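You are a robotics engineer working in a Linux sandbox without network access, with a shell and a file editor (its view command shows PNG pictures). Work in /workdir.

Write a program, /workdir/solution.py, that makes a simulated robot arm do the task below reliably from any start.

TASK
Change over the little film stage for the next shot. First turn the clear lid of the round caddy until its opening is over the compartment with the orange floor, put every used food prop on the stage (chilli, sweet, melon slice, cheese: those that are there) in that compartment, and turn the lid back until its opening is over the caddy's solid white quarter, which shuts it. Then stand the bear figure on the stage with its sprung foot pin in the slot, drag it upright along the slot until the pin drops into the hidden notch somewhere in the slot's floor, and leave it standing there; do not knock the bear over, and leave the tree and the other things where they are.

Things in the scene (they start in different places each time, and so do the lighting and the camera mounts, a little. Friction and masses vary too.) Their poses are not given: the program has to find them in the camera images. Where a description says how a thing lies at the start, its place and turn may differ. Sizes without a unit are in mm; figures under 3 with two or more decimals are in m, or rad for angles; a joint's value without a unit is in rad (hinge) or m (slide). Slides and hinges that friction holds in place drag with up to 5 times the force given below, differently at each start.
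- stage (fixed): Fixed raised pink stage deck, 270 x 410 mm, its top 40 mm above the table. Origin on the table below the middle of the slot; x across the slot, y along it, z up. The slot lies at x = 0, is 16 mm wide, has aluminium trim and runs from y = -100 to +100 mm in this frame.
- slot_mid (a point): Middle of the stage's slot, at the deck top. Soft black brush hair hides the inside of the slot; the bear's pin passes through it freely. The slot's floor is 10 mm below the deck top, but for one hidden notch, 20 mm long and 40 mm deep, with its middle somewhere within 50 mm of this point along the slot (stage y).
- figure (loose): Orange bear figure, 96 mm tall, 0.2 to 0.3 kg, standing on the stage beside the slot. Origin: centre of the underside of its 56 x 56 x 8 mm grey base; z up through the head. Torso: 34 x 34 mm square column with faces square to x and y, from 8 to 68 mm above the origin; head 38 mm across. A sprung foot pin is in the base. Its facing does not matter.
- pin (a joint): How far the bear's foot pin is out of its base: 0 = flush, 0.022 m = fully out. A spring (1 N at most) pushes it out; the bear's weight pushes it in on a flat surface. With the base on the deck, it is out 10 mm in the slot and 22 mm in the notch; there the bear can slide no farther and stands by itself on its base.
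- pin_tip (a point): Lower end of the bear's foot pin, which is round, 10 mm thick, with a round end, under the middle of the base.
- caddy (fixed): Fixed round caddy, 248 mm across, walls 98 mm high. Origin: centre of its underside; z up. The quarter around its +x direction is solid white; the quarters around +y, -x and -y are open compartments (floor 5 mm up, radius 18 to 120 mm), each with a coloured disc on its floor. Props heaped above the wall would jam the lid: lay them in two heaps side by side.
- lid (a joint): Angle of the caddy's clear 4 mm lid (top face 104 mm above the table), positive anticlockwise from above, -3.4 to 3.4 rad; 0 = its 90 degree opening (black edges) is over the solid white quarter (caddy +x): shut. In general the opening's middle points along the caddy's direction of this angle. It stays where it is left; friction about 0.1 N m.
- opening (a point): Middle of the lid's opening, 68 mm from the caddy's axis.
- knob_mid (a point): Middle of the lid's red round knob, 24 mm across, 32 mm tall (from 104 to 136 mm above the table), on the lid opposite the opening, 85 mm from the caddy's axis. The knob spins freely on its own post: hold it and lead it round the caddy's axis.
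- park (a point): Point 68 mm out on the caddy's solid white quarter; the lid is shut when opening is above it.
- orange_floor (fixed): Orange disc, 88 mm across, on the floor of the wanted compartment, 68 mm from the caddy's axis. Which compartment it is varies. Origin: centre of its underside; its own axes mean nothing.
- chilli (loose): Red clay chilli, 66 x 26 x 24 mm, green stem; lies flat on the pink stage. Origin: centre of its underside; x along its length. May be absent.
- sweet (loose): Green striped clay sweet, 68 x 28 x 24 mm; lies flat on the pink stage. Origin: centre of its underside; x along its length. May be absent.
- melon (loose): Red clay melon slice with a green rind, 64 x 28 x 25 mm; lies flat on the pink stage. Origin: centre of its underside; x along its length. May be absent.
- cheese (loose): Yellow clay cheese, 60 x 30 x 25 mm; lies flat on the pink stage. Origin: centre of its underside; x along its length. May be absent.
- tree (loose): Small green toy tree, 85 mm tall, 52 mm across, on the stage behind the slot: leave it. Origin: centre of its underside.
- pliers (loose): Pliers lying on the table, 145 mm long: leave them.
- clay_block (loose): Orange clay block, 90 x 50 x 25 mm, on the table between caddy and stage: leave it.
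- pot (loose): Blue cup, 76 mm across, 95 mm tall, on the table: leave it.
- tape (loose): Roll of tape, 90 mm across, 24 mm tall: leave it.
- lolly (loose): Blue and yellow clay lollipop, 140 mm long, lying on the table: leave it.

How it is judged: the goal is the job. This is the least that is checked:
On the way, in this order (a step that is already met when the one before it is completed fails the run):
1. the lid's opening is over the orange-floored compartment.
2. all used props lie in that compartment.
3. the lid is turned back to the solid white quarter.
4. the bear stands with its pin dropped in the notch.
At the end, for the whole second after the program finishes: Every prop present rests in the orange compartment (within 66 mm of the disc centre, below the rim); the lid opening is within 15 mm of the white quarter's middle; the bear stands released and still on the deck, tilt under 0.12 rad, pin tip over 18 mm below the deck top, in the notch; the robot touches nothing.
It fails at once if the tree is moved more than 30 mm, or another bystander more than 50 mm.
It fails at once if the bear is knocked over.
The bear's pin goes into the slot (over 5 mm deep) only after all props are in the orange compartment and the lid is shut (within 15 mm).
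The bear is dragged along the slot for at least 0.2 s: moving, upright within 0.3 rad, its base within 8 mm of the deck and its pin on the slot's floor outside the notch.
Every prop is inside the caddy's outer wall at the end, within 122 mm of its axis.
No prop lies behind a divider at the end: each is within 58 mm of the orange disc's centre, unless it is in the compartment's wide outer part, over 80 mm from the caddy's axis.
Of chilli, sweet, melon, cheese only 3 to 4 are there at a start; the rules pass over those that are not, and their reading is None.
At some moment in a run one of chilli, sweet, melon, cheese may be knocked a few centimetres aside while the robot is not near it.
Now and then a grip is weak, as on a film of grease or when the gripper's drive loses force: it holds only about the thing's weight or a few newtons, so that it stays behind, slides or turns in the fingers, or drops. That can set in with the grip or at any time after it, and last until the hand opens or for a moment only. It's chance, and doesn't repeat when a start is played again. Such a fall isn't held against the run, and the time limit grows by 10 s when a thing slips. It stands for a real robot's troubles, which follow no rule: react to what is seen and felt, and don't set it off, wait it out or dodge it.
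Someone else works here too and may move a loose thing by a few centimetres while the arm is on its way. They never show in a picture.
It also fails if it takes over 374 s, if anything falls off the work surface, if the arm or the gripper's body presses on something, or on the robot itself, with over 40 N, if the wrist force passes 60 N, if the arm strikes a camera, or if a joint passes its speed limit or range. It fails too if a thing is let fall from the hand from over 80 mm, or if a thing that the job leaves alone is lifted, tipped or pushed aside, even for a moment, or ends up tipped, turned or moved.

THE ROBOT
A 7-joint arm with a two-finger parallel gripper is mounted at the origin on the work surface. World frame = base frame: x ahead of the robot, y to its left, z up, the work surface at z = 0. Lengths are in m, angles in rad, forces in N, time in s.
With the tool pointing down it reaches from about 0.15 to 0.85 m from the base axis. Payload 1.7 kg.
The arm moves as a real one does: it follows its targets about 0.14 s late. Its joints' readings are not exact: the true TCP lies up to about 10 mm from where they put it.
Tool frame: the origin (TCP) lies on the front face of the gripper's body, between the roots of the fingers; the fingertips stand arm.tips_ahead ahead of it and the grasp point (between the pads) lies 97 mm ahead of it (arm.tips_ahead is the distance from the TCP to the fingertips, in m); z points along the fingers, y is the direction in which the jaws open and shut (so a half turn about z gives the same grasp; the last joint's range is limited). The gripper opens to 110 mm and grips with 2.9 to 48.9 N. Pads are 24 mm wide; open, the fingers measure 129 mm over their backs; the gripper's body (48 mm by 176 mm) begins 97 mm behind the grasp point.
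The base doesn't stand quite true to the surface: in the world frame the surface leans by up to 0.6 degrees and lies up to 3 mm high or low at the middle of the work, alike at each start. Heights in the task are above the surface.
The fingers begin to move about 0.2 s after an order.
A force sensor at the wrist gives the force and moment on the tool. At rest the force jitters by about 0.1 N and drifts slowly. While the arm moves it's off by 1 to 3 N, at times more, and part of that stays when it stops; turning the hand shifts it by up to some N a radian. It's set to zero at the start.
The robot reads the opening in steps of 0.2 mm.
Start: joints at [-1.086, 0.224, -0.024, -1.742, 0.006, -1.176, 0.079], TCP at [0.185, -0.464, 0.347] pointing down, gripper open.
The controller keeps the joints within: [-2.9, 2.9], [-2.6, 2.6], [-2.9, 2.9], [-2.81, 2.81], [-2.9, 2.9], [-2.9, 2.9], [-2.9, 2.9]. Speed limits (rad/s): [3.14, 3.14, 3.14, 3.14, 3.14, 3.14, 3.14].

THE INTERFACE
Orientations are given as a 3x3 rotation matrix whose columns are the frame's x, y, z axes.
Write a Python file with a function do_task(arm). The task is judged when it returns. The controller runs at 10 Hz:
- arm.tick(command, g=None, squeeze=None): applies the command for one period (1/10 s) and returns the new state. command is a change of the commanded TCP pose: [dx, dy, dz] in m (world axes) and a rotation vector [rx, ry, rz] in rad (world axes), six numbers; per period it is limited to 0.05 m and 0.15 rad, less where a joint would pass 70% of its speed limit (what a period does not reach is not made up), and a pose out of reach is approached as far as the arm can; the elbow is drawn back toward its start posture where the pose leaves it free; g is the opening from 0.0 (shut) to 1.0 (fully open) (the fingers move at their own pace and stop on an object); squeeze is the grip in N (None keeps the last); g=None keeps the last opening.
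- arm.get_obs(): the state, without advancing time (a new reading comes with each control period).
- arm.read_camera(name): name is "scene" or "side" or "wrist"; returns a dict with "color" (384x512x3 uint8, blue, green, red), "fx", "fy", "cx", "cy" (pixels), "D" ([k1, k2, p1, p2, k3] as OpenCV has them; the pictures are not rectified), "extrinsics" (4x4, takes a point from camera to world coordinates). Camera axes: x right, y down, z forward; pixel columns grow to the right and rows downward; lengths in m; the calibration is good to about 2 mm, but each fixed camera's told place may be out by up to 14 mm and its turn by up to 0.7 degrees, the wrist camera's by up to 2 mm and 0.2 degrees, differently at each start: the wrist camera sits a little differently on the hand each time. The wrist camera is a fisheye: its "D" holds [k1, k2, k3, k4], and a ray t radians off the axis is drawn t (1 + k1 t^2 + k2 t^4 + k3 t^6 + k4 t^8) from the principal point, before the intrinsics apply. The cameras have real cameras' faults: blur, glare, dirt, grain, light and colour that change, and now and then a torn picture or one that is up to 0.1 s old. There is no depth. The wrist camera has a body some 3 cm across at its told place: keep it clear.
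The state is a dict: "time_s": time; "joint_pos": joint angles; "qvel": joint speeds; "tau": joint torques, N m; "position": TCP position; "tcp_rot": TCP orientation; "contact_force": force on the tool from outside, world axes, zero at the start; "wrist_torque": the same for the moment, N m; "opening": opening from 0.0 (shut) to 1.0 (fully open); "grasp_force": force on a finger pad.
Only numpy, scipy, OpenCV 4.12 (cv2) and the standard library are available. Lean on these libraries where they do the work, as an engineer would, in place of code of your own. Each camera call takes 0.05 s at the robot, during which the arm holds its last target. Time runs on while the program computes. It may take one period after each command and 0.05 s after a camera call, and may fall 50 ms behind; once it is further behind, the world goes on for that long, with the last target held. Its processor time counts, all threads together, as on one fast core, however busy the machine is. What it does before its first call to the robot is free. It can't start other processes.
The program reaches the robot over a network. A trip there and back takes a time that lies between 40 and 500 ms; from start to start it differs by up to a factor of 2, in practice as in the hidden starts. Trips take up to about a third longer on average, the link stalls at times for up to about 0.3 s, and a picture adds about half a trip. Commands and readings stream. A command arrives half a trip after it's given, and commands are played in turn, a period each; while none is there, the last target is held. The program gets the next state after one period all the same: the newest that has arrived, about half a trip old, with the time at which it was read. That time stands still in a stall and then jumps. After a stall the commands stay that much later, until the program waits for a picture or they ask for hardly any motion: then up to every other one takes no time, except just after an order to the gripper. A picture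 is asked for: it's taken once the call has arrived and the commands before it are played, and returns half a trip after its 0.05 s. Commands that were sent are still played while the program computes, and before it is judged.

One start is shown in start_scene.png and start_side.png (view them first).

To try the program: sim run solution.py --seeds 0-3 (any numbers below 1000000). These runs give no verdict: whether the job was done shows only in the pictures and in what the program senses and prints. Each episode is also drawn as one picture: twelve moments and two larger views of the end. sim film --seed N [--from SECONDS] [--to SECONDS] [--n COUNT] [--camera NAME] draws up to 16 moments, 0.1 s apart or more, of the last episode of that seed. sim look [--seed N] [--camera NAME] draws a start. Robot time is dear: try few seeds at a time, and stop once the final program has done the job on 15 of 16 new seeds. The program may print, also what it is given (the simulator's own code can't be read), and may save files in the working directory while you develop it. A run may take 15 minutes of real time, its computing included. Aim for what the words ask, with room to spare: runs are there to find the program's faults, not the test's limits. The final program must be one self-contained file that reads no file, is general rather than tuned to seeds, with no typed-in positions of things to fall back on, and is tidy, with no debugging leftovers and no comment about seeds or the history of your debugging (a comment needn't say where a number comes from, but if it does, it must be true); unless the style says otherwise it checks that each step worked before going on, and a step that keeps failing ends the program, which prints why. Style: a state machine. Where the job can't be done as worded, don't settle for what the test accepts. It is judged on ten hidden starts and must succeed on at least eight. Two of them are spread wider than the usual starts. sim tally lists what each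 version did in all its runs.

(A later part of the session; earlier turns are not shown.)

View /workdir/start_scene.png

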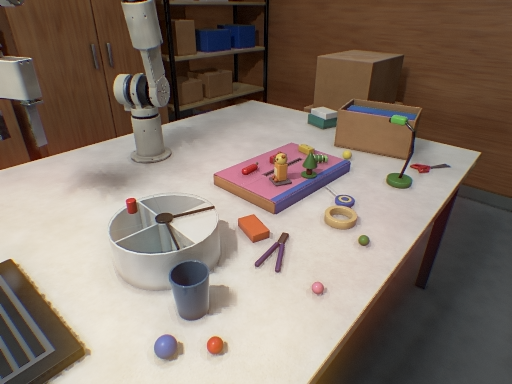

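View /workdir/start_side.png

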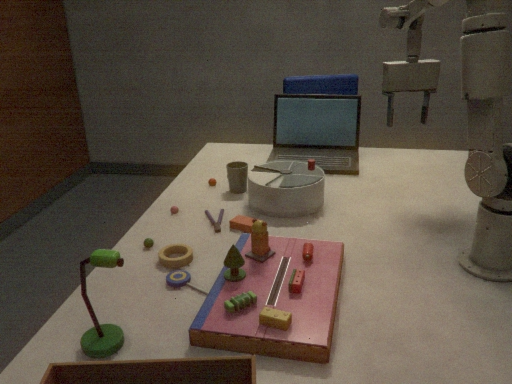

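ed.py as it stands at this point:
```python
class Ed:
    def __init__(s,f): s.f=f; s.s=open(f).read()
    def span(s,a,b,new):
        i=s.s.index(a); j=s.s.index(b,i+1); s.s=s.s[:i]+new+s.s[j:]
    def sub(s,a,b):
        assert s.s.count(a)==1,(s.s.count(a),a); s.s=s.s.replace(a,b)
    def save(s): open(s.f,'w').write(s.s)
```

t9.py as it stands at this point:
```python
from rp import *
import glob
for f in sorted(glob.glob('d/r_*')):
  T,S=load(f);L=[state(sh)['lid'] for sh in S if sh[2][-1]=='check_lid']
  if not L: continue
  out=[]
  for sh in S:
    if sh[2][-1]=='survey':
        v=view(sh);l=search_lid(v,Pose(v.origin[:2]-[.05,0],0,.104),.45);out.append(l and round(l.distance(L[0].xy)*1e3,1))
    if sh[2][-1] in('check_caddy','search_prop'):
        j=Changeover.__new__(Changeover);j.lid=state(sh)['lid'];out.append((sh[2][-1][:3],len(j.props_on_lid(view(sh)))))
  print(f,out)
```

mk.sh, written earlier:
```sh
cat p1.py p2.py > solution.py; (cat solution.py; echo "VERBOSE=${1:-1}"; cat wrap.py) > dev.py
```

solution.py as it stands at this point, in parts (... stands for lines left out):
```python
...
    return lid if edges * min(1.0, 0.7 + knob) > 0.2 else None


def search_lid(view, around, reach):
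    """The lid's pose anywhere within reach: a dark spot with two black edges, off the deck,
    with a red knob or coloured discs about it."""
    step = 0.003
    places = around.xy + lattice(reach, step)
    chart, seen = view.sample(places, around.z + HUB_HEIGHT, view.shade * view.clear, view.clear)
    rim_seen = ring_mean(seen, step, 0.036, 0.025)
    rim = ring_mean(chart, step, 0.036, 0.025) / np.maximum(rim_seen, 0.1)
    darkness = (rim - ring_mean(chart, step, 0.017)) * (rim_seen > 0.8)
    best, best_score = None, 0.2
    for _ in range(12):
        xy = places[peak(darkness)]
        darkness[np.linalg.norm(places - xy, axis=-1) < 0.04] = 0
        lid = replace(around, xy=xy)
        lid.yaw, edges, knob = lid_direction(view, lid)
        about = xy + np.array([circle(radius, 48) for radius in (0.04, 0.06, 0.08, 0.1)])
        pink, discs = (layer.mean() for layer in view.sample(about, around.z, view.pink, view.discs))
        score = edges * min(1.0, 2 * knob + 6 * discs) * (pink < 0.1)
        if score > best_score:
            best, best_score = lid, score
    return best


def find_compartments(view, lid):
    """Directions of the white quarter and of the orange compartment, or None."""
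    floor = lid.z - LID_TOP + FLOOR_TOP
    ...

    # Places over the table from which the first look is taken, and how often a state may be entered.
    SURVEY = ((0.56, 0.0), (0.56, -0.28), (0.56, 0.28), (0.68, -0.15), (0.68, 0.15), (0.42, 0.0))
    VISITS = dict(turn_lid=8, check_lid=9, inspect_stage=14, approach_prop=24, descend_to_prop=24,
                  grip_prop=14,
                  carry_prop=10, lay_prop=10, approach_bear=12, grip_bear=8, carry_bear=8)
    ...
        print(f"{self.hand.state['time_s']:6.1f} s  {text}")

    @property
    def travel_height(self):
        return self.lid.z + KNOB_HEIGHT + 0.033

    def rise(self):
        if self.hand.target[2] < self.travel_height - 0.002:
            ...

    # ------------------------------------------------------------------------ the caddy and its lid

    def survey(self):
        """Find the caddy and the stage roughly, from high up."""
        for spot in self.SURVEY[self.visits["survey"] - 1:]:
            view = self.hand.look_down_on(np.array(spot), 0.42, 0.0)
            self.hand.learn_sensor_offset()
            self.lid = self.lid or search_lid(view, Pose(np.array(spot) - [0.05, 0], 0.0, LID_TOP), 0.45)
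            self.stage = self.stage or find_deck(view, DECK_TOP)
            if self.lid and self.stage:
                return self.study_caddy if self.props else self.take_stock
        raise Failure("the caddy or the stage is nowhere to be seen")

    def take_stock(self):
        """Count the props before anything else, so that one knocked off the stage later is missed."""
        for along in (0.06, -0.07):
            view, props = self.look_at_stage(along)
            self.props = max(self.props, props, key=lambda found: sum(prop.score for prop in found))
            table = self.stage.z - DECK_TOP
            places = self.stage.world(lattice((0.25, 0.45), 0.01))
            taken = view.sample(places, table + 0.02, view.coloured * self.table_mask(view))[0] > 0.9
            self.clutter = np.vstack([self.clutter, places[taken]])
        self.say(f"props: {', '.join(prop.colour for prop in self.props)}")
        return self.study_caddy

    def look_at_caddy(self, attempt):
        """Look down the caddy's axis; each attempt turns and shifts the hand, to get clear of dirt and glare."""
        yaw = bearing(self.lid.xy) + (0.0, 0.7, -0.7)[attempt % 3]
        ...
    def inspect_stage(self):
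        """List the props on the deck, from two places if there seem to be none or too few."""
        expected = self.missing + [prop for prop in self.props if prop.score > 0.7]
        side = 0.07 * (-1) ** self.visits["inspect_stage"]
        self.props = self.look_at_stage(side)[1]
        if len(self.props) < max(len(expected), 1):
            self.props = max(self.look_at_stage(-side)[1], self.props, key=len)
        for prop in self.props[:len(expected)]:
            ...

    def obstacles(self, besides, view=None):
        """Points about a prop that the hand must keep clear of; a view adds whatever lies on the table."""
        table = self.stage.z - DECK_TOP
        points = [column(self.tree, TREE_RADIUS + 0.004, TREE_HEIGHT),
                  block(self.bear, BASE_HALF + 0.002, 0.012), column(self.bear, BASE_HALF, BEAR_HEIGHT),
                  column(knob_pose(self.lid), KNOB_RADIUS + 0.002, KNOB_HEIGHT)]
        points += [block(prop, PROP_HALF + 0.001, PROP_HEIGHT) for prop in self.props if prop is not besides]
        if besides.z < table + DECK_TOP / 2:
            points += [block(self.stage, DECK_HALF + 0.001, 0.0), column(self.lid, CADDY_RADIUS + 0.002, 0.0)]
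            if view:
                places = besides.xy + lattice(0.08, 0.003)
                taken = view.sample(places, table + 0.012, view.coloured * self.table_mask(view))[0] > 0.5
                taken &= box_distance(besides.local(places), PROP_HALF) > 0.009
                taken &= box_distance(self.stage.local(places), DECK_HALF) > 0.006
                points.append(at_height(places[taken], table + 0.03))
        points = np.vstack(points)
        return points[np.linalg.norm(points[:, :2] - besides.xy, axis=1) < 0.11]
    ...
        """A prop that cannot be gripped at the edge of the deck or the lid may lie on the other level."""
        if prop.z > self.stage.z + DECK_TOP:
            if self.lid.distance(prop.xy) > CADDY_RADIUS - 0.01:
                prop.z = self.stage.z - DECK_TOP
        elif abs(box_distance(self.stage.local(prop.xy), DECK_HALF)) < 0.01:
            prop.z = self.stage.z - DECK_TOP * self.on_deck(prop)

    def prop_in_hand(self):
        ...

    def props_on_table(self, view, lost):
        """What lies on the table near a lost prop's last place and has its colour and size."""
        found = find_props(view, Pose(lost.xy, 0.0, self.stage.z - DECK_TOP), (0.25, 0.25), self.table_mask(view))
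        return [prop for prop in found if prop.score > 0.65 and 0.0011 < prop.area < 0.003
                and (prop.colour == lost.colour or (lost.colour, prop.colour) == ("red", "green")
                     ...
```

```bash
cd /workdir; python3 - <<'E'
from ed import Ed
e=Ed('p1.py')
e.span("def search_lid","def find_compartments",'''def search_lid(view, around, reach):
    """The lid's pose anywhere within reach: a dark spot amid coloured discs, with two black edges."""
    step = 0.003
    places = around.xy + lattice(reach, step)
    shade, seen, pink, discs = view.sample(places, around.z + HUB_HEIGHT,
                                           view.shade * view.clear, view.clear, view.pink, view.discs)
    rim_seen = ring_mean(seen, step, 0.036, 0.025)
    rim = ring_mean(shade, step, 0.036, 0.025) / np.maximum(rim_seen, 0.1)
    setting = np.minimum(10 * ring_mean(discs, step, 0.1, 0.025), 1) * (ring_mean(pink, step, 0.1) < 0.1)
    darkness = (rim - ring_mean(shade, step, 0.017)) * (rim_seen > 0.8) * setting
    best, best_score = None, 0.25
    for _ in range(8):
        index = peak(darkness)
        darkness[np.linalg.norm(places - places[index], axis=-1) < 0.04] = 0
        lid = replace(around, xy=places[index])
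        lid.yaw, edges, knob = lid_direction(view, lid)
        score = edges * min(1.0, 0.5 * setting[index] + 2 * knob)
        if score > best_score:
            best, best_score = lid, score
    return best


''')
e.save()
e=Ed('p2.py')
e.sub("        return self.lid.z + KNOB_HEIGHT + 0.033\n","        return self.table + LID_TOP + KNOB_HEIGHT + 0.033\n")
e.sub("    @property\n    def travel_height","    @property\n    def table(self):\n        return self.stage.z - DECK_TOP\n\n    @property\n    def travel_height")
e.span("    def survey","    def look_at_caddy",'''    def survey(self):
        """Find the stage and the caddy roughly, from high up; each visit looks from a new place."""
        spot = np.array(self.SURVEY[self.visits["survey"] - 1])
        view = self.hand.look_down_on(spot, 0.42, 0.0)
        self.hand.learn_sensor_offset()
        self.lid = self.lid or search_lid(view, Pose(spot - [0.05, 0], 0.0, LID_TOP), 0.5)
        if not self.stage:
            self.stage = find_deck(view, DECK_TOP)
            if self.stage:
                return self.take_stock
        return self.study_caddy if self.lid and self.stage else self.survey

    def take_stock(self):
        """Count the props before anything else, to notice if one is knocked off the stage later."""
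        self.props = max((self.look_at_stage(along)[1] for along in (0.06, -0.07)),
                         key=lambda found: sum(prop.score for prop in found))
        self.say(f"props: {', '.join(prop.colour for prop in self.props)}")
        return self.study_caddy if self.lid else self.survey

''')
e.sub("VISITS = dict(turn_lid=8,","VISITS = dict(survey=len(SURVEY), turn_lid=8,")
e.sub("        self.props = self.look_at_stage(side)[1]\n","""        view, self.props = self.look_at_stage(side)
        places = self.stage.world(lattice((0.25, 0.45), 0.01))
        self.clutter = places[view.sample(places, self.table + 0.02, view.coloured * self.table_mask(view))[0] > 0.9]
""")
e.sub("side = 0.07 * (-1) ** self.visits[\"inspect_stage\"]","side = 0.07 * (-1) ** self.visits[\"inspect_stage\"]")
e.sub("        table = self.stage.z - DECK_TOP\n        points =","        points =")
e.sub("besides.z < table +","besides.z < self.table +")
e.sub("places, table + 0.012","places, self.table + 0.012")
e.sub("places[taken], table + 0.03","places[taken], self.table + 0.03")
e.sub("                prop.z = self.stage.z - DECK_TOP\n","                prop.z = self.table\n")
e.sub("prop.z = self.stage.z - DECK_TOP * self.on_deck(prop)","prop.z = self.table if self.on_deck(prop) else self.stage.z")
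e.sub("Pose(lost.xy, 0.0, self.stage.z - DECK_TOP)","Pose(lost.xy, 0.0, self.table)")
e.save()
E
sh mk.sh; python3 t9.py | cut -c1-36 | paste - - - -; sed -n '/^# -* the hand/,$p' solution.py | head -420
```

```bash
cd /workdir; sleep 20; sed -n '/^# -* the hand/,$p' solution.py | tail -n +421; awk 'length>120' solution.py; wc solution.py
```

```text
d/r_218283221.pkl [11.2, ('che', 0)]	d/r_219014897.pkl [5.8, ('che', 0)]	d/r_219050897.pkl [2.9, ('che', 0)]	d/r_219059491.pkl [7.5, ('che', 0)]
d/r_219157032.pkl [4.8, ('che', 0)]	d/r_219713325.pkl [3.5, ('che', 0)]	d/r_219726660.pkl [2.7, ('che', 0)]	d/r_219777253.pkl [2.9, ('sea', 0), 
d/r_220152547.pkl [4.0, ('che', 0)]	d/r_220158352.pkl [None, None, ('sea	d/r_220167939.pkl [5.0, ('che', 0)]	d/r_220194008.pkl [4.2, ('che', 0)]
d/r_220513052.pkl [1.7, ('che', 0)]	d/r_220533036.pkl [None, 1.5, ('che'	d/r_220577648.pkl [None, ('che', 0)]	d/r_220601257.pkl [1.9, ('sea', 0), 
d/r_221434568.pkl [1.4, ('sea', 0), 	d/r_221648080.pkl [5.6, ('sea', 1), 	d/r_222181003.pkl [None, 1.5, ('sea'	d/r_222212099.pkl [1.5, ('sea', 0), 
# ---------------------------------------------------------------------------- the hand

class Hand:
    """The gripper, always pointing down.  Places are those of the point between the fingertips."""

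    TURN_RANGE = 2.6   # how far the heading may lie from the middle of the wrist's range
    SOFT_LEAD = 0.003  # the target's lead over the hand where something rigid may be met

    def __init__(self, arm):
        self.arm = arm
        self.state = arm.get_obs()
        self.target = self.tips
        self.yaw = self.start_yaw = float(bearing(self.state["tcp_rot"][:2, 0]))
        self.gap_order, self.squeeze = MAX_GAP, 15.0
        self.sensor_offset = np.zeros(2)
        self.white = None

    @property
    def tips(self):
        return self.state["position"] - self.arm.tips_ahead * UP

    @property
    def pose(self):
        heading = self.yaw + wrap(bearing(self.state["tcp_rot"][:2, 0]) - self.yaw)
        return Pose(self.tips[:2], heading, self.tips[2])

    @property
    def gap(self):
        return self.state["opening"] * MAX_GAP

    @property
    def force(self):
        """Force on the hand, less the sensor's offset that turns with it."""
        return self.state["contact_force"] - at_height(self.sensor_offset @ self._turned(), 0.0)

    def _turned(self):
        return self.pose.axes() - Pose(np.zeros(2), self.start_yaw).axes()

    def learn_sensor_offset(self):
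        """Call at rest and free of contact, once the hand has turned from its start heading."""
        if abs(self.yaw - self.start_yaw) > 0.5:
            self.sensor_offset = np.linalg.solve(self._turned().T, self.state["contact_force"][:2])

    def step(self, shift=(0.0, 0.0, 0.0), turn=0.0):
        self.state = self.arm.tick(np.r_[shift, 0, 0, turn], g=self.gap_order / MAX_GAP, squeeze=self.squeeze)
        self.target = self.target + shift
        self.yaw += turn

    def settle(self):
        for count in range(15):
            self.step()
            arrived = np.linalg.norm(self.tips - self.target) < (0.001 if count < 7 else 0.005)
            if arrived and np.abs(self.state["qvel"]).max() < 0.03:
                return

    @staticmethod
    def middle_heading(xy):
        return bearing(xy) + 0.09

    def headings(self, xy, yaw, period=np.pi):
        """The headings equivalent to yaw that the wrist allows at a place, nearest first.

        A large turn stops short of the range's ends, so that corrections after it still fit.
        """
        turns = yaw + period * np.arange(-8, 9)
        allowed = self.TURN_RANGE - 0.25 * (np.abs(turns - self.yaw) > 0.4)
        return sorted(turns[np.abs(turns - self.middle_heading(xy)) <= allowed], key=lambda a: abs(a - self.yaw))

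    def follow(self, path, seconds, stop=None):
        """Run along path(0..1) -> (place, heading), easing in and out.  False if stop() cut it short."""
        for share in np.linspace(0, 1, int(np.ceil(seconds * 10)) + 1)[1:]:
            place, yaw = path(share * share * (3 - 2 * share))
            self.step(place - self.target, yaw - self.yaw)
            if stop and stop():
                return False
        return True

    def move(self, xy=None, z=None, yaw=None, speed=0.22, bow=np.zeros(2), stop=None):
        """Move in a line, or in an arc whose middle lies `bow` off the line."""
        start, start_yaw = self.target, self.yaw
        shift = np.r_[start[:2] if xy is None else xy, start[2] if z is None else z] - start
        turn = 0.0 if yaw is None else yaw - start_yaw
        swing = bearing(start + shift) - bearing(start)
        length = np.hypot(np.linalg.norm(shift), 2.5 * np.linalg.norm(bow))
        seconds = max(length / speed, 2.5 * np.sqrt(length), abs(turn) / 0.95, abs(turn - swing) / 1.2, 0.1)
        return self.follow(lambda s: (start + s * shift + 4 * s * (1 - s) * at_height(bow, 0.0), start_yaw + s * turn),
                           seconds, stop)

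    def feel(self, direction, distance, lead=SOFT_LEAD, force=4.0, free=(), yielding=False, stop=None):
        """Advance until something pushes back (or stop() says so) and return that place, else None.

        The target never runs more than `lead` ahead of the measured place, which bounds the force
        of a contact however late the link is, except within the stretches (from, to) listed as free.
        A yielding hand gives way to side forces.
        """
        self.settle()
        rest, start, sent = self.force, self.tips, 0.0
        for _ in range(int(12 * distance / lead) + 40):
            load, gone = self.force - rest, (self.tips - start) @ direction
            if -load @ direction > force or (stop and stop()):
                met = self.tips
                self.step(direction * (gone - sent))
                return met
            if gone > distance - 0.001:
                return None
            free_to = min(max((end for begin, end in free if gone > begin), default=0.0), distance)
            advance = max(np.clip(min(distance, gone + lead) - sent, 0, lead / 4), min(free_to - sent, 0.004))
            side = load - direction * (load @ direction)
            relief = 2e-5 * np.clip(side - np.clip(side, -2, 2), -15, 15) if yielding else 0
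            self.step(direction * advance + relief)
            sent += advance
        return self.tips

    def lower(self, z, lead=SOFT_LEAD, free=(), stop=None):
        """Feel down to height z, with free stretches as heights; the height of a contact, else None."""
        top = self.target[2]
        met = self.feel(-UP, top - z, lead, free=top - np.array(free), stop=stop) if top > z else None
        return None if met is None else met[2]

    def set_gap(self, gap, squeeze=None, rate=0.008):
        """Work the fingers, by `rate` a period, and wait until they are still."""
        self.squeeze = squeeze or self.squeeze
        start = self.gap
        for self.gap_order in np.linspace(start, gap, int(abs(gap - start) / rate) + 2)[1:]:
            self.step()
        readings = {}
        for count in range(25):
            self.step()
            readings[self.state["time_s"]] = self.gap
            still = len(readings) >= 3 and np.ptp(list(readings.values())[-3:]) < 0.0005
            blocked = gap < start and self.state["grasp_force"] > 0.5 * self.squeeze
            if still and (blocked or abs(self.gap - gap) < 0.0015 or count > 10):
                return

    def grip(self, width, squeeze):
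        """Close gently on a thing of about this width, then keep squeezing."""
        self.set_gap(max(width - 0.012, 0.0), squeeze)
        self.gap_order = 0.0

    def look(self):
        for _ in range(3):
            self.step()
        for _ in range(3):
            shot = self.arm.read_camera("wrist")
            if not is_torn(shot["color"]):
                break
        self.state = self.arm.get_obs()
        if np.linalg.norm(self.tips - self.target) > 0.004 or abs(self.pose.yaw - self.yaw) > 0.03:
            self.settle()  # the arm did not reach its target: go on from where it is
            self.target, self.yaw = self.tips, self.pose.yaw
        view = View(shot, self.pose, self.gap, self.arm.tips_ahead, self.white)
        self.white = view.white
        return view

    def look_down_on(self, xy, z, yaw):
        """Look with the camera straight above a place and the fingertips at height z."""
        self.gap_order = MAX_GAP
        self.move(xy - Pose(np.zeros(2), yaw).world(CAMERA_AHEAD), z, yaw)
        return self.look()

    def approaches(self, pose, gap, obstacles):
        """For each obstacle point (x, y, top) and each part of the hand at a pose: the level distance
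        between the two, and the fingertips' height at which the part comes down to the point."""
        local = np.abs(pose.local(obstacles[:, :2]))
        length = self.arm.tips_ahead
        parts = [((gap + FINGER_THICKNESS) / 2, [PAD_HALF, FINGER_THICKNESS / 2], 0.0),
                 (gap / 2 + CARRIAGE_HALF[1], CARRIAGE_HALF, length - CARRIAGE_DEPTH), (0.0, BODY_HALF, length)]
        distances = np.concatenate([box_distance(local - [0, aside], half) for aside, half, _ in parts])
        heights = np.concatenate([obstacles[:, 2] - above for _, _, above in parts])
        reached = heights > pose.z - 0.003
        return distances[reached], heights[reached]

    def clearance(self, pose, gap, obstacles):
        """Room between the hand, with its fingertips on the pose's surface, and obstacle points."""
        return self.approaches(pose, gap, obstacles)[0].min(initial=1.0)


def block(pose, half, height):
    """Obstacle points of a box."""
    return pose.solid((lattice(half, 0.004).reshape(-1, 2), height))


def column(pose, radius, height):
    """Obstacle points of a cylinder."""
    filled = lattice(radius, 0.004).reshape(-1, 2)
    return pose.solid((filled[np.linalg.norm(filled, axis=1) < radius], height), (circle(radius, 60), height))


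# ---------------------------------------------------------------------------- the job

class Changeover:
    """The state machine.  Each state is a method that returns the next state, or None at the end."""

    # Places over the table from which the first look is taken, and how often a state may be entered.
    SURVEY = ((0.56, 0.0), (0.56, -0.28), (0.56, 0.28), (0.68, -0.15), (0.68, 0.15), (0.42, 0.0))
    VISITS = dict(survey=len(SURVEY), turn_lid=8, check_lid=9, inspect_stage=14, approach_prop=24, descend_to_prop=24,
                  grip_prop=14,
                  carry_prop=10, lay_prop=10, approach_bear=12, grip_bear=8, carry_bear=8)
    USUAL_VISITS = 5

    GRIP_RISE = 0.005   # fingertips above the surface when gripping a prop or the knob
    BEAR_GRIP = 0.0092  # fingertips above the bear's underside: any higher and they meet its head
    BEAR_LIFT = 0.007   # low, so that a bear that slips lands on its base
    DRAG_FROM = 0.078   # along the slot, clear of any place where the notch may be

    def __init__(self, arm):
        self.hand = Hand(arm)
        self.lid = self.stage = self.tree = self.bear = None
        self.white = self.compartment = None   # direction of the white quarter; pose of the orange one
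        self.lid_angle = self.lid_goal = 0.0   # as the lid's joint has them
        self.lid_felt = False
        self.deck_touches = []
        self.props = []                        # where the props were last seen, the next one first
        self.missing = []                      # props that are no longer where they were last seen
        self.clutter = np.empty((0, 2))        # points of the things on the table
        self.stowed = 0
        self.hazards = []                      # heights at which the fingers may meet something on the way down
        self.failed_grips = []
        self.prop_view = self.doubted_at = None
        self.doubts = Counter()                # about the present prop
        self.heaps_tidy = True
        self.held_offset = 0.0                 # of the held prop's middle, ahead of the fingertips
        self.held_gap = 0.0
        self.held_view = None                  # the bear in the fingers, when it was gripped
        self.drag_sign = 0
        self.visits = Counter()

    def run(self):
        state = self.survey
        while state:
            name = state.__name__
            self.visits[name] += 1
            if self.visits[name] > self.VISITS.get(name, self.USUAL_VISITS):
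                raise Failure(f"the step '{name}' keeps failing")
            self.say(name)
            state = state()

    def say(self, text):
        print(f"{self.hand.state['time_s']:6.1f} s  {text}")

    @property
    def table(self):
        return self.stage.z - DECK_TOP

    @property
    def travel_height(self):
        return self.table + LID_TOP + KNOB_HEIGHT + 0.033

    def rise(self):
        if self.hand.target[2] < self.travel_height - 0.002:
            self.hand.move(z=self.travel_height)

    # ------------------------------------------------------------------------ the caddy and its lid

    def survey(self):
        """Find the stage and the caddy roughly, from high up; each visit looks from a new place."""
        spot = np.array(self.SURVEY[self.visits["survey"] - 1])
        view = self.hand.look_down_on(spot, 0.42, 0.0)
        self.hand.learn_sensor_offset()
        self.lid = self.lid or search_lid(view, Pose(spot - [0.05, 0], 0.0, LID_TOP), 0.5)
        if not self.stage:
            self.stage = find_deck(view, DECK_TOP)
            if self.stage:
                return self.take_stock
        return self.study_caddy if self.lid and self.stage else self.survey

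    def take_stock(self):
        """Count the props before anything else, to notice if one is knocked off the stage later."""
        self.props = max((self.look_at_stage(along)[1] for along in (0.06, -0.07)),
                         key=lambda found: sum(prop.score for prop in found))
        self.say(f"props: {', '.join(prop.colour for prop in self.props)}")
        return self.study_caddy if self.lid else self.survey

    def look_at_caddy(self, attempt):
        """Look down the caddy's axis; each attempt turns and shifts the hand, to get clear of dirt and glare."""
        yaw = bearing(self.lid.xy) + (0.0, 0.7, -0.7)[attempt % 3]
        aside = (0.0, 0.045, -0.045)[attempt % 3] * unit(yaw + np.pi / 2)
        return self.hand.look_down_on(self.lid.xy + 0.02 * unit(yaw) + aside, self.lid.z + 0.15, yaw)

    def study_caddy(self):
        """Find the white quarter, the orange compartment and the lid's angle."""
        for attempt in range(3):
            view = self.look_at_caddy(attempt)
            lid = find_lid(view, self.lid, 0.018)
            directions = lid and find_compartments(view, lid)
            if directions:
                self.lid, self.white = lid, directions[0]
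                self.compartment = Pose(lid.xy, directions[1])
                self.lid_angle = wrap(lid.yaw - self.white)
                self.lid_goal = self.lid_angle + wrap(directions[1] - lid.yaw)
                if abs(self.lid_goal) > np.pi + 0.01:
                    self.lid_goal = wrap(self.lid_goal)
                return self.measure_axis
        self.lid = None
        return self.survey

    def measure_axis(self):
        """Sight the hub from close by on opposite sides, which cancels the camera's mounting error."""
        heading = bearing(self.lid.xy) + (0.0, 0.8, -0.8, 0.4, -0.4)[self.visits["measure_axis"] - 1]
        self.hand.move(self.lid.xy, self.lid.z + 0.06)
        sightings = []
        for side in (1, -1):
            self.hand.move(yaw=heading + side * np.pi / 2)
            view = self.hand.look()
            hub = find_hub(view, self.lid, 0.012)
            if not hub:
                return self.measure_axis
            sightings.append((view.origin, hub.xy))
        places = np.array([xy for _, xy in sightings])
        slopes = np.array([(origin[:2] - xy) / (origin[2] - self.lid.z) for origin, xy in sightings])
        if self.lid.distance(places.mean(axis=0)) > 0.008:
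            return self.measure_axis
        spread = slopes[0] - slopes[1]
        higher = (places[1] - places[0]) @ spread / (spread @ spread)
        self.lid = Pose(places.mean(axis=0), self.lid.yaw, self.lid.z + np.clip(higher, -0.015, 0.015))
        self.compartment.xy = self.lid.xy
        return self.turn_lid

    def turn_lid(self):
        """Lead the knob round to the goal, with the jaws square to its way."""
        hand, turn = self.hand, self.lid_goal - self.lid_angle

        def knob_at(share):
            return knob_pose(replace(self.lid, yaw=self.lid.yaw + share * turn)).xy

        def heading(start, share):
            middle = hand.middle_heading(knob_at(share))
            return np.clip(start + share * turn, middle - hand.TURN_RANGE, middle + hand.TURN_RANGE)

        def cost(start):
            askew = max(abs(heading(start, share) - start - share * turn) for share in (0, 0.5, 1))
            return askew + 0.05 * abs(start - hand.yaw)

        start = min(self.lid.yaw + np.pi * np.arange(-3, 4), key=cost)
        self.rise()
        hand.gap_order = 0.05
        hand.move(knob_at(0), self.lid.z + KNOB_HEIGHT + 0.018, heading(start, 0))
        hand.move(z=self.lid.z + (0.007 if self.lid_felt else 0.012), speed=0.08)
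        top = hand.lower(self.lid.z - 0.02)
        if top is None:
            raise Failure("the fingers did not meet the lid where it was seen")
        if not self.lid_felt:
            self.stage.z = top - LID_TOP + DECK_TOP
            self.lid.z, self.lid_felt = top, True
        height = top + 0.007
        hand.move(z=height)
        hand.grip(2 * KNOB_RADIUS, 12.0)
        if abs(hand.gap - 2 * KNOB_RADIUS) < 0.005:
            rest = hand.force

            def lead(first, last):
                def path(share):
                    share = first + share * (last - first)
                    return at_height(knob_at(share), height), heading(start, share)

                freely = hand.follow(path, 0.5 + abs(turn * (last - first)) / 0.65,
                                     lambda: np.linalg.norm(hand.force - rest) > 35)
                hand.settle()
                return freely, wrap(self.lid.yaw + turn - bearing(self.lid.xy - hand.tips[:2]))

            freely, short = lead(0.0, 1.0)
            if not freely:
                self.say("the lid resists")
            elif 0.01 < abs(short) < 0.1:  # the arm gives a little under the lid's friction
                lead(1.0, 1.0 + short / turn)
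            self.lid_angle += turn / 2  # within half a turn of the truth, however far the lid came along
        hand.set_gap(0.045)
        self.rise()
        return self.check_lid

    def check_lid(self):
        for attempt in range(3):
            lid = find_lid(self.look_at_caddy(attempt), self.lid, 0.006)
            if lid:
                break
        else:
            raise Failure("the lid's edges cannot be made out")
        self.lid.yaw = lid.yaw
        self.lid_angle += wrap(lid.yaw - self.white - self.lid_angle)
        shutting = self.lid_goal == 0
        self.say(f"the lid is {np.degrees(self.lid_angle - self.lid_goal):.1f} degrees from its goal")
        if abs(self.lid_angle - self.lid_goal) > 0.07:
            return self.turn_lid
        return self.approach_bear if shutting else self.inspect_stage

    # ------------------------------------------------------------------------ seeing the stage

    def deck_height(self, xy):
        """The deck's height at a place, from a plane through the touches so far."""
        if not self.deck_touches:
            return self.stage.z
        touches = np.array(self.deck_touches)
        middle = touches.mean(axis=0)
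        spread = touches - middle
        slope = np.linalg.solve(spread[:, :2].T @ spread[:, :2] + 0.002 * np.eye(2), spread[:, :2].T @ spread[:, 2])
        return middle[2] + (xy - middle[:2]) @ slope

    def track_figures(self, view):
        """Update the tree and the bear where they show; return the mask of all else in the picture."""
        def places(known):
            if known:
                return known.xy + lattice(0.08, 0.0025)
            return self.stage.world(lattice(DECK_HALF + 0.02, 0.0025))

        def in_sight(parts):
            shape = view.silhouette(parts)
            pixels = view.project(np.vstack(parts))
            framed = ((pixels > 0) & (pixels < view.shape[::-1])).all(axis=1).mean()
            return framed > 0.7 and np.vdot(shape, view.clear) > 0.85 * shape.sum()

        if not self.tree or in_sight(tree_parts(self.tree)):
            self.tree = find_tree(view, places(self.tree), self.stage.z, 0.0025) or self.tree
        bear = find_bear(view, self.stage, places(self.bear), self.stage.z, 0.0025)
        if bear and (not self.bear or in_sight(bear_parts(bear)) or bear.distance(self.bear.xy) > 0.025):
            self.bear = bear
        parts = (tree_parts(self.tree) if self.tree else []) + (bear_parts(self.bear) if self.bear else [])
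        return view.clear * (1 - view.silhouette(parts, grow=4))

    def table_mask(self, view):
        """Mask of the picture without the caddy, the stage and the figures on it."""
```

```text
        caddy = self.lid.solid((circle(CADDY_RADIUS), 0), (circle(CADDY_RADIUS), -LID_TOP))
        deck = self.stage.solid((lattice(DECK_HALF + 0.003, 0.03).reshape(-1, 2), 0))
        parts = [caddy, deck] + knob_parts(self.lid) + tree_parts(self.tree) + bear_parts(self.bear)
        return view.clear * (1 - view.silhouette(parts))

    def look_at_stage(self, along):
        """Look at the whole stage from a place along the slot; return the view and the props on the deck."""
        self.rise()
        first = self.tree is None
        for aside in (0.0, 0.06, -0.06, 0.12, -0.12):
            view = self.hand.look_down_on(self.stage.world([0.025, along + aside]), self.stage.z + 0.27,
                                          self.stage.yaw)
            if first:
                self.stage, self.tree = find_deck(view, self.stage.z) or self.stage, None
            known, self.bear = self.bear, None
            free = self.track_figures(view)
            stage = fit_slot(view, self.stage, free, 0.03 if first else 0.012)
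            self.stage = stage or self.stage
            if stage and self.tree and self.bear:
                return view, self.props_on_deck(view, free)
            self.bear = self.bear or known
        raise Failure("the slot, the tree or the standing bear cannot be made out")

    def on_deck(self, prop):
        return abs(prop.z - self.stage.z) < DECK_TOP / 2

    def props_on_deck(self, view, free):
        return [prop for prop in find_props(view, self.stage, DECK_HALF + 0.035, free)
                if box_distance(self.stage.local(prop.xy), DECK_HALF) < 0.003]

    # ------------------------------------------------------------------------ the props

    def inspect_stage(self):
        """List the props on the deck, from two places if there seem to be none or too few."""
        expected = self.missing + [prop for prop in self.props if prop.score > 0.7]
        side = 0.07 * (-1) ** self.visits["inspect_stage"]
        view, self.props = self.look_at_stage(side)
        places = self.stage.world(lattice((0.25, 0.45), 0.01))
        self.clutter = places[view.sample(places, self.table + 0.02, view.coloured * self.table_mask(view))[0] > 0.9]
        if len(self.props) < max(len(expected), 1):
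            self.props = max(self.look_at_stage(-side)[1], self.props, key=len)
        for prop in self.props[:len(expected)]:
            known = min(expected, key=lambda old: old.distance(prop.xy) + (old.colour != prop.colour))
            prop.score = max(prop.score, known.score)
            expected = [old for old in expected if old is not known]
        self.missing = expected
        self.say(f"{len(self.props)} on the stage, {len(self.missing)} missing, {self.stowed} put away")
        if self.missing:
            return self.search_prop
        if self.props:
            return self.choose_prop()
        if self.stowed < 3:
            raise Failure(f"only {self.stowed} props were found")
        return self.check_caddy

    def choose_prop(self):
        """Take the prop with the most room about it next, of equals the nearest to the caddy."""
        if self.missing or not self.props:
            return self.inspect_stage
        self.props = sorted(self.props, key=lambda prop: 0.002 * prop.distance(self.lid.xy)
                            - self.plan_grip(prop, self.obstacles(prop))[2])
        return self.approach_prop

    def obstacles(self, besides, view=None):
        """Points about a prop that the hand must keep clear of; a view adds whatever lies on the table."""
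        points = [column(self.tree, TREE_RADIUS + 0.004, TREE_HEIGHT),
                  block(self.bear, BASE_HALF + 0.002, 0.012), column(self.bear, BASE_HALF, BEAR_HEIGHT),
                  column(knob_pose(self.lid), KNOB_RADIUS + 0.002, KNOB_HEIGHT)]
        points += [block(prop, PROP_HALF + 0.001, PROP_HEIGHT) for prop in self.props if prop is not besides]
        if besides.z < self.table + DECK_TOP / 2:
            points += [block(self.stage, DECK_HALF + 0.001, 0.0), column(self.lid, CADDY_RADIUS + 0.002, 0.0)]
            if view:
                places = besides.xy + lattice(0.08, 0.003)
                taken = view.sample(places, self.table + 0.012, view.coloured * self.table_mask(view))[0] > 0.5
                taken &= box_distance(besides.local(places), PROP_HALF) > 0.009
                taken &= box_distance(self.stage.local(places), DECK_HALF) > 0.006
                points.append(at_height(places[taken], self.table + 0.03))
        points = np.vstack(points)
        return points[np.linalg.norm(points[:, :2] - besides.xy, axis=1) < 0.11]

    def plan_grip(self, prop, obstacles):
        """The hand's pose and gap that leave the most room on all sides, and that room less a cost."""
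        grips = [(turn, along, aside, gap, 0.03 / np.cos(turn) + 2 * PAD_HALF * np.tan(abs(turn)))
                 for turn in (0.0, 0.3, -0.3) for along in (0.0, 0.007, -0.007, 0.014, -0.014)
                 for aside in (0.0, 0.004, -0.004) for gap in (0.052, 0.046, 0.04)]
        grips += [(np.pi / 2, along, 0.0, gap, 0.068) for along in (0.0, 0.007, -0.007) for gap in (0.086, 0.078)]
        best = None
        for turn, along, aside, gap, width in grips:
            pose = Pose(prop.xy, prop.yaw + turn, prop.z)
            pose.xy = pose.world([along, aside])
            cost = 0.008 * min(abs(turn), 0.6) + 0.2 * abs(along) + 0.1 * abs(aside)
            cost += sum(0.004 * np.exp(-(old.distance(pose.xy) / 0.008) ** 2
                                       - (wrap(old.yaw - pose.yaw, np.pi) / 0.5) ** 2) for old in self.failed_grips)
            room = min((gap - width) / 2 - abs(aside), 0.009)
            if best is None or room - cost > best[2]:
                room = min(room, self.hand.clearance(pose, gap, obstacles))
                if best is None or room - cost > best[2]:
                    best = pose, gap, room - cost
        return best

    def sight_prop(self, view, reach):
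        """The next prop as this view shows it, or None; its neighbours are brought up to date."""
        prop = self.props[0]
        free = self.track_figures(view) * (1 - view.silhouette(knob_parts(self.lid), grow=4))
        found = find_props(view, Pose(prop.xy, self.hand.yaw, prop.z), (reach + 0.04,) * 2, free)
        if self.on_deck(prop):
            found = [new for new in found if box_distance(self.stage.local(new.xy), DECK_HALF) < 0.005
                     or new.distance(prop.xy) < 0.015]
        same = min((new for new in found if new.distance(prop.xy) < (reach if new.colour == prop.colour else 0.015)),
                   key=lambda new: new.distance(prop.xy), default=None)
        for index, old in enumerate(self.props[1:], 1):
            self.props[index] = next((new for new in found if new is not same and new.score > 0.75
                                      and new.colour == old.colour and new.distance(old.xy) < 0.05), old)
        return same

    def approach_prop(self):
        """Hover over the prop and find it again, from a second angle if it shows poorly."""
        hand, prop = self.hand, self.props[0]
        self.rise()
        if self.on_deck(prop):
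            prop.z = self.deck_height(prop.xy)
        pose, gap, _ = self.plan_grip(prop, self.obstacles(prop))
        yaw = hand.headings(pose.xy, pose.yaw)[0]
        places = [pose.xy, Pose(prop.xy, yaw).world(-CAMERA_AHEAD)]
        best = None
        for place in places if self.on_deck(prop) else reversed(places):
            hand.gap_order = gap
            hand.move(place, self.travel_height, yaw)
            view = hand.look()
            seen = self.sight_prop(view, 0.07)
            if seen and (not best or seen.score > best.score):
                best, self.prop_view = seen, view
            if best and best.score > 0.75:
                break
        if not best:
            return self.inspect_stage
        self.props[0] = replace(best, score=max(best.score, prop.score))
        return self.descend_to_prop

    def descend_to_prop(self):
        """Plan the grip, come down to just over the prop, and look whether it has moved meanwhile."""
        hand, prop = self.hand, self.props[0]
        obstacles = self.obstacles(prop, self.prop_view)
        pose, gap, _ = self.plan_grip(prop, obstacles)
        distances, heights = hand.approaches(pose, gap, obstacles)
        room = distances.min(initial=1.0)
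        if room < -0.002 * min(1 + self.doubts["room"], 3):
            self.say("no room for the fingers")
            self.doubts["room"] += 1
            self.doubt_level(prop)
            self.props.append(self.props.pop(0))
            return self.approach_prop
        self.hazards = sorted({*heights[distances < 0.012].round(3), pose.z + PROP_HEIGHT, pose.z}, reverse=True)
        hand.move(pose.xy, yaw=hand.headings(pose.xy, pose.yaw)[0])
        if gap != hand.gap_order:
            hand.set_gap(gap)
        hand.move(z=self.hazards[0] + 0.011)
        seen = self.sight_prop(hand.look(), 0.03)
        if seen and seen.distance(prop.xy) < 0.008 and abs(wrap(seen.yaw - prop.yaw, np.pi)) < 0.3:
            if room > 0.006:
                hand.move(pose.xy + seen.xy - prop.xy)
                prop.xy = seen.xy
        elif self.doubted_at is None or prop.distance(self.doubted_at) > 0.008:
            # Unless it is found at the same place once more: then it was only hidden from down here.
            self.say("the prop seems to have moved")
            self.doubted_at = prop.xy
            return self.approach_prop
        return self.grip_prop

    def doubt_level(self, prop):
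        """A prop that cannot be gripped at the edge of the deck or the lid may lie on the other level."""
        if prop.z > self.stage.z + DECK_TOP:
            if self.lid.distance(prop.xy) > CADDY_RADIUS - 0.01:
                prop.z = self.table
        elif abs(box_distance(self.stage.local(prop.xy), DECK_HALF)) < 0.01:
            prop.z = self.table if self.on_deck(prop) else self.stage.z

    def prop_in_hand(self):
        """How far ahead of the fingertips the held prop's middle is, or None if it does not show."""
        view, hand = self.hand.look(), self.hand.pose
        between = corners([0.06, self.hand.gap / 2 + 0.002])
        mask = view.silhouette([hand.solid((between, -self.GRIP_RISE), (between, PROP_HEIGHT))])
        found = find_props(view, replace(hand, z=hand.z - self.GRIP_RISE), (0.06, 0.05), mask, least=0.35)
        return hand.local(found[0].xy)[0] if found else None

    def grip_prop(self):
        """Touch the surface on both sides of the prop, grip, lift it a little and see that it came along."""
        hand, prop = self.hand, self.props[0]
        doubt = 0.005 if self.deck_touches and self.on_deck(prop) else 0.01
        free = [(upper - doubt, lower + doubt) for upper, lower in zip(self.hazards, self.hazards[1:])]
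        surface = hand.lower(prop.z - 0.015, free=free)
        if surface is None or surface > prop.z + 0.013:
            return self.grip_failed("the fingers did not find the surface by the prop")
        if self.on_deck(prop):
            self.deck_touches.append(np.r_[hand.tips[:2], surface])
            self.stage.z = self.deck_height(self.stage.xy)
        prop.z, open_gap = surface, hand.gap
        hand.move(z=surface + self.GRIP_RISE)
        hand.grip(0.024, 15.0)
        self.held_gap = hand.gap
        if self.dropped():
            hand.set_gap(open_gap)
            return self.grip_failed("the fingers closed on nothing")
        hand.move(z=surface + self.GRIP_RISE + 0.03, speed=0.06)
        offset = self.prop_in_hand()
        firm = hand.state["grasp_force"] > 0.5 * hand.squeeze and abs(hand.gap - self.held_gap) < 0.004
        aimed = hand.pose.local(prop.xy)[0]
        in_place = offset is not None and abs(offset - aimed) < 0.008
        if firm and (in_place or self.doubts["hold"] >= 2):
            self.held_offset, prop.yaw = offset if in_place else aimed, hand.yaw
            self.doubts.clear()
            return self.carry_prop
        self.doubts["hold"] += 1
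        self.say("the prop is not held well")
        if not self.dropped():
            hand.lower(surface + self.GRIP_RISE + 0.002, lead=0.006)
        hand.set_gap(open_gap)
        return self.approach_prop

    def grip_failed(self, why):
        self.say(why)
        self.failed_grips.append(self.hand.pose)
        self.doubt_level(self.props[0])
        return self.approach_prop

    def dropped(self):
        return self.hand.gap < 0.015

    def prop_lost(self):
        self.say("the prop has slipped out")
        self.missing.append(replace(self.props.pop(0), xy=self.hand.tips[:2], score=1.0))
        self.hand.gap_order = 0.02
        return self.inspect_stage

    def carry_to(self, xy, yaw):
        """Carry the prop to a place on the arc that passes over the fewest things."""
        hand = self.hand
        start, goal = hand.target[:2], xy - self.held_offset * unit(yaw)
        things = KDTree(np.vstack([self.clutter, self.tree.xy + circle(TREE_RADIUS), self.bear.xy + circle(BASE_HALF)]))
        shares = np.linspace(0, 1, 21)[:, None]

        def risk(bow):
            path = start + shares * (goal - start) + 4 * shares * (1 - shares) * bow
            exposure = np.clip(1 - things.query(path)[0] / 0.06, 0, 1).mean()
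            return exposure + 0.5 * np.linalg.norm(bow) + (np.linalg.norm(path[10]) < 0.3)

        sideways = unit(bearing(goal - start) + np.pi / 2)
        bow = min((size * sideways for size in np.linspace(-0.15, 0.15, 11)), key=risk)
        return (hand.move(z=self.travel_height, stop=self.dropped)
                and hand.move(goal, yaw=yaw, bow=bow, stop=self.dropped))

    def carry_prop(self):
        """Bring the prop over the middle of the compartment, its length along the radius."""
        entry = self.compartment.world([0.073, 0])
        if self.carry_to(entry, self.hand.headings(entry, self.compartment.yaw)[0]):
            return self.lay_prop
        return self.prop_lost()

    def lay_prop(self):
        """Lower the prop through the opening, move it over its heap, and lay it down there."""
        hand, floor = self.hand, self.lid.z - LID_TOP + FLOOR_TOP
        hand.move(z=self.lid.z + 0.018, stop=self.dropped)
        met = hand.lower(floor + 0.066, lead=0.012, stop=self.dropped)
        if self.dropped():
            return self.prop_lost()
        if met is not None and met > self.lid.z - 0.02:
            self.say("the prop does not pass the opening")
            return self.return_prop
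        if met is not None:
            self.heaps_tidy = False
            hand.move(z=met + 0.004)
        heaps_top = floor + 0.028 * ((self.stowed + 1) // 2)
        offset, yaw, crosswise = self.held_offset * unit(hand.yaw), hand.yaw, hand.gap > 0.045
        self.heaps_tidy &= not crosswise
        for side in (0,) if crosswise else ((-1) ** self.stowed, -(-1) ** self.stowed):
            inward = max(offset @ unit(self.compartment.yaw), 0.0)
            hand.move(self.compartment.world([0.076, side * (0.019 - 0.5 * inward)]) - offset, yaw=yaw + side * 0.1)
            free = [(self.lid.z, heaps_top + self.GRIP_RISE + 0.004)] if self.heaps_tidy else []
            met = hand.lower(floor + 0.009, lead=0.0035, free=free)
            if met is None or met < floor + 0.064:
                break
            self.heaps_tidy = False  # this heap is too high for the lid: try the other
            hand.move(z=met + 0.004)
        if met is not None:
            hand.move(z=met + 0.001)
        self.heaps_tidy &= not self.dropped()
        hand.set_gap(hand.gap + 0.007)
        self.rise()
        self.props.pop(0)
        self.stowed += 1
        return self.choose_prop()

    def return_prop(self):
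        """Put the prop back where it came from, to take it afresh."""
        hand, prop = self.hand, self.props[0]
        if not self.carry_to(prop.xy, prop.yaw):
            return self.prop_lost()
        hand.move(z=prop.z + 0.045)
        hand.lower(prop.z + self.GRIP_RISE + 0.002, lead=0.006)
        hand.set_gap(hand.gap + 0.012)
        return self.approach_prop

    def props_on_lid(self, view):
        """Props that lie on the lid or across the rim of its opening."""
        mask = view.clear * (1 - view.silhouette(knob_parts(self.lid), grow=3))
        opening = np.vstack([[0, 0], CADDY_RADIUS * unit(np.linspace(-0.8, 0.8, 9))])
        top = view.silhouette([self.lid.solid((circle(CADDY_RADIUS - 0.006), 0.0))])
        top *= 1 - view.silhouette([self.lid.solid((opening, 0.0))], grow=3)
        outside = (view.red + view.yellow + view.green) * mask * top
        return [prop for prop in find_props(view, self.lid, (CADDY_RADIUS + 0.02,) * 2, mask)
                if prop.distance(self.lid.xy) < CADDY_RADIUS and view.sample(
                    prop.world(lattice(PROP_HALF, 0.002)), prop.z + PROP_HEIGHT / 2, outside)[0].mean() > 0.12]

    def props_on_table(self, view, lost):
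        """What lies on the table near a lost prop's last place and has its colour and size."""
        found = find_props(view, Pose(lost.xy, 0.0, self.table), (0.25, 0.25), self.table_mask(view))
        return [prop for prop in found if prop.score > 0.65 and 0.0011 < prop.area < 0.003
                and (prop.colour == lost.colour or (lost.colour, prop.colour) == ("red", "green")
                     and prop.distance(lost.xy) < 0.15)]

    def search_prop(self):
        """Look for a missing prop on the lid, the deck and the table, and else in the compartment."""
        lost = self.missing.pop()
        at_caddy = self.lid.distance(lost.xy) < CADDY_RADIUS + 0.03
        spots = [self.lid.xy if at_caddy else lost.xy] + list(lost.xy + circle(0.15, 5)) + [self.lid.xy]
        for index, spot in enumerate(spots):
            place = spot * np.clip(np.linalg.norm(spot), 0.33, 0.8) / np.linalg.norm(spot)
            view = self.hand.look_down_on(place + 0.03 * unit(bearing(place)), self.lid.z + 0.18, bearing(place))
            new_on_deck = [prop for prop in self.props_on_deck(view, self.track_figures(view)) if prop.score > 0.6
                           and all(prop.distance(old.xy) > 0.025 for old in self.props)]
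            on_lid = self.props_on_lid(view) if spot is self.lid.xy else []
            found = on_lid or new_on_deck or self.props_on_table(view, lost)
            if found:
                self.props.insert(0, replace(min(found, key=lambda prop: prop.distance(lost.xy)), score=1.0))
                return self.approach_prop
            fell_in = index or self.in_opening(lost.xy)
            if spot is self.lid.xy and fell_in and self.shows_in_compartment(view, lost.colour):
                self.say("the missing prop lies in the compartment")
                self.stowed += 1
                self.heaps_tidy = False
                return self.choose_prop()
        raise Failure(f"a {lost.colour} prop is missing and cannot be found")

    def in_opening(self, xy):
        out, aside = self.compartment.local(xy)
        return out > abs(aside) and self.lid.distance(xy) < CADDY_RADIUS

    def shows_in_compartment(self, view, colour):
        inside = self.compartment.world(lattice((0.04, 0.04), 0.002) + [0.075, 0])
        return view.sample(inside, self.lid.z - LID_TOP + 0.03, getattr(view, colour))[0].mean() > 0.05

    def check_caddy(self):
        """See that no prop is in the lid's way before it is shut."""
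        view = self.look_at_caddy(0)
        self.props = self.props_on_lid(view)
        if self.props:
            self.stowed -= len(self.props)
            return self.approach_prop
        self.lid.yaw = (find_lid(view, self.lid, 0.006) or self.lid).yaw
        self.lid_angle += wrap(self.lid.yaw - self.white - self.lid_angle)
        self.lid_goal = 0.0
        return self.turn_lid

    # ------------------------------------------------------------------------ the bear

    def plan_bear_grip(self):
        """The heading and gap that clear the tree, with the jaws as near along the slot as may be."""
        tree = column(self.tree, TREE_RADIUS, TREE_HEIGHT)

        def merit(grip):
            yaw, gap = grip
            room = self.hand.clearance(replace(self.bear, yaw=yaw), gap, tree)
            return (min(room, 0.012, gap / 2 - 0.022) - 0.003 * abs(wrap(yaw - self.stage.yaw, np.pi))
                    - 0.0005 * abs(yaw - self.stage.yaw))

        return max(((yaw, gap) for yaw in self.hand.headings(self.bear.xy, self.bear.yaw, np.pi / 2)
                    for gap in (0.074, 0.064, 0.056)), key=merit)

    def approach_bear(self):
        """Hover over the bear until two looks in a row agree on its pose."""
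        hand = self.hand
        self.look_at_stage(0.0)
        for _ in range(5):
            before, z = self.bear, self.deck_height(self.bear.xy)
            yaw, gap = self.plan_bear_grip()
            hand.gap_order = 0.1
            hand.move(before.xy, z + BEAR_HEIGHT + 0.02, yaw)
            self.bear = find_bear(hand.look(), self.stage, before.xy + lattice(0.08, 0.002), z, 0.002)
            if not self.bear:
                self.bear = before
                break
            if self.bear.distance(before.xy) < 0.004 and abs(wrap(self.bear.yaw - yaw, np.pi / 2)) < 0.15:
                hand.gap_order = gap
                hand.move(self.bear.xy, z + BEAR_HEIGHT + 0.005, yaw + wrap(self.bear.yaw - yaw, np.pi / 2))
                return self.grip_bear
        return self.approach_bear

    def held_bear(self):
        hand = self.hand.pose
        return replace(hand, z=hand.z - self.BEAR_GRIP)

    def bear_shift(self, view):
        """How many pixels the bear has moved in the fingers since it was gripped."""
        mask = view.silhouette(bear_parts(self.held_bear())[1:], grow=5) * view.clear
        return image_shift(self.held_view, view, mask > 0.5)

    def bear_slipping(self):
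        """Whether the fingers feel that the grip has changed since it was made."""
        hand = self.hand
        return abs(hand.gap - self.held_gap) > 0.0015 or hand.state["grasp_force"] < 0.4 * hand.squeeze

    def bear_slipped(self, view):
        """Whether the fingers, or this view and a second one, tell of a slip."""
        return self.bear_slipping() or (self.bear_shift(view) > 3.5 and self.bear_shift(self.hand.look()) > 3.5)

    def let_go_of_bear(self):
        """Stand the bear on the deck, open the hand and go straight up."""
        hand = self.hand
        met = hand.lower(self.deck_height(hand.tips[:2]) + self.BEAR_GRIP - 0.004, lead=0.0015)
        if met is not None:
            hand.move(z=met + 0.0003)
        hand.set_gap(max(hand.gap, self.held_gap) + 0.024, rate=0.004)
        hand.move(z=self.travel_height, speed=0.1)

    def regrip_bear(self, why):
        self.say(why)
        self.let_go_of_bear()
        return self.approach_bear

    def grip_bear(self):
        """Pass the head, find the top of the base by touch, and grip the torso just above it."""
        hand, deck = self.hand, self.bear.z
        if hand.lower(deck + 0.016, free=[(deck + BEAR_HEIGHT - 0.016, deck + 0.016)]) is not None:
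            self.rise()
            return self.approach_bear
        hand.set_gap(0.044, rate=0.005)
        base = hand.lower(deck + 0.003)
        if base is not None:
            self.deck_touches.append(np.r_[hand.tips[:2], base - BASE_HEIGHT])
            hand.move(z=base - BASE_HEIGHT + self.BEAR_GRIP)
            hand.grip(2 * TORSO_HALF, 30.0)
            self.held_view, self.held_gap = hand.look(), hand.gap
            if abs(hand.gap - 2 * TORSO_HALF) < 0.003:
                return self.carry_bear
        self.say("the bear is not held squarely")
        hand.set_gap(0.058, rate=0.004)
        hand.move(z=self.travel_height, speed=0.1)
        return self.approach_bear

    def carry_bear(self):
        """Carry the bear just above the deck to the slot, in short legs with a look after each."""
        hand = self.hand
        across, along = self.stage.local(self.bear.xy)
        if not self.drag_sign or abs(across) > SLOT_HALF_WIDTH:
            self.drag_sign = -1 if along > 0 else 1
            across, along = np.copysign(0.013, across), -self.drag_sign * self.DRAG_FROM
        goal = self.stage.world([across, along])
        goal_yaw = hand.headings(goal, self.stage.yaw)[0]
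        keep_off = TREE_RADIUS + BASE_HALF * np.sqrt(2) + 0.008
        place = hand.target[:2]
        for leg in range(16):
            turn = np.clip(goal_yaw - hand.yaw, -0.5, 0.5) if leg and self.tree.distance(place) > keep_off else 0.0
            hand.move(place, self.deck_height(place) + self.BEAR_GRIP + self.BEAR_LIFT, hand.yaw + turn,
                      speed=0.04, stop=self.bear_slipping)
            view = hand.look()
            if self.bear_slipped(view):
                return self.regrip_bear("the bear has slipped")
            rest = goal - place
            if np.linalg.norm(rest) < 0.002 and abs(goal_yaw - hand.yaw) < 0.01:
                free = view.clear * (1 - view.silhouette(bear_parts(self.held_bear()), grow=6))
                slot = fit_slot(view, replace(self.stage, z=self.deck_height(place)), free, 0.006)
                if slot:
                    error = slot.local(self.stage.world([0, along]))[0]
                    self.stage.xy = self.stage.world([-np.clip(error, -0.004, 0.004), 0])
                return self.seat_bear
            onward = place + rest * min(1.0, 0.035 / max(np.linalg.norm(rest), 1e-6))
            room = min(keep_off + 0.002, self.tree.distance(place) + 0.01, self.tree.distance(goal))
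            place = self.tree.xy + (onward - self.tree.xy) * max(1.0, room / self.tree.distance(onward))
        return self.regrip_bear("the bear cannot get past the tree")

    def feel_wall(self, direction, reach):
        """Move the bear until its pin meets a wall, and back off; the hand's place there, or None."""
        wall = self.hand.feel(direction, reach, lead=0.002, force=3.0, stop=self.bear_slipping)
        if wall is not None:
            self.hand.move((wall - 0.002 * direction)[:2])
        return wall

    def seat_bear(self):
        """Stand the bear with its pin in the slot, and prove that by feeling both of the slot's walls."""
        hand = self.hand
        off = self.stage.local(hand.tips[:2])[0]
        inward = at_height(-np.copysign(1, off) * unit(self.stage.yaw), 0.0)
        hand.move((hand.target + inward * max(abs(off) - 0.004, 0))[:2], speed=0.02)
        self.feel_wall(inward, min(abs(off), 0.004))
        deck = hand.lower(hand.target[2] - self.BEAR_LIFT - 0.006, lead=0.002, stop=self.bear_slipping)
        if deck is None or self.bear_slipping():
            return self.regrip_bear("the bear did not come to stand on the deck")
        self.deck_touches.append(np.r_[hand.tips[:2], deck - self.BEAR_GRIP])
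        hand.move(z=deck + 0.001)
        far = self.feel_wall(inward, 0.008)
        if far is None and not self.bear_slipped(hand.look()):
            far = self.feel_wall(inward, 0.006)
        near = None if far is None else self.feel_wall(-inward, 0.010)
        if near is None:
            return self.regrip_bear("the pin is not felt in the slot")
        hand.move((far + near)[:2] / 2)
        if self.bear_slipping():
            return self.regrip_bear("the bear has slipped")
        return self.drag_bear

    def drag_bear(self):
        """Drag the bear along the slot until the pin is caught between the notch's two ends."""
        hand = self.hand
        here = hand.target[:2]
        distance = max(0.068 - self.drag_sign * self.stage.local(here)[1], 0.002)
        end = here + self.drag_sign * distance * unit(self.stage.yaw + np.pi / 2)
        way = np.r_[end - here, self.deck_height(end) - self.deck_height(here)]
        way /= np.linalg.norm(way)
        ahead = hand.feel(way, distance, lead=0.0055, yielding=True, stop=self.bear_slipping)
        if self.bear_slipping():
            return self.regrip_bear("the bear has slipped")
        if ahead is None:
            self.drag_sign = -self.drag_sign
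            return self.drag_bear
        hand.move((ahead - 0.005 * way)[:2])
        behind = self.feel_wall(-way, 0.014)
        if self.bear_slipping():
            return self.regrip_bear("the bear has slipped")
        if behind is None:
            return self.drag_bear
        self.say(f"the pin is caught, with {1000 * np.linalg.norm(ahead - behind):.0f} mm of play")
        hand.move((ahead + behind)[:2] / 2)
        return self.release_bear

    def release_bear(self):
        """Let go, and see that the bear stands where it was left."""
        hand = self.hand
        left_at = hand.target[:2]
        self.let_go_of_bear()
        hand.gap_order = MAX_GAP
        for _ in range(3):
            bear = find_bear(hand.look(), self.stage, left_at + lattice(0.06, 0.002),
                             self.deck_height(left_at), 0.002)
            if bear and bear.distance(left_at) < 0.009:
                self.say("done: the props are shut away and the bear stands in the notch")
                return None
        return self.approach_bear


def do_task(arm):
    job = Changeover(arm)
    try:
        job.run()
    except Failure as reason:
        job.say(f"stopped: {reason}")
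 1482  8131 72658 solution.py
```

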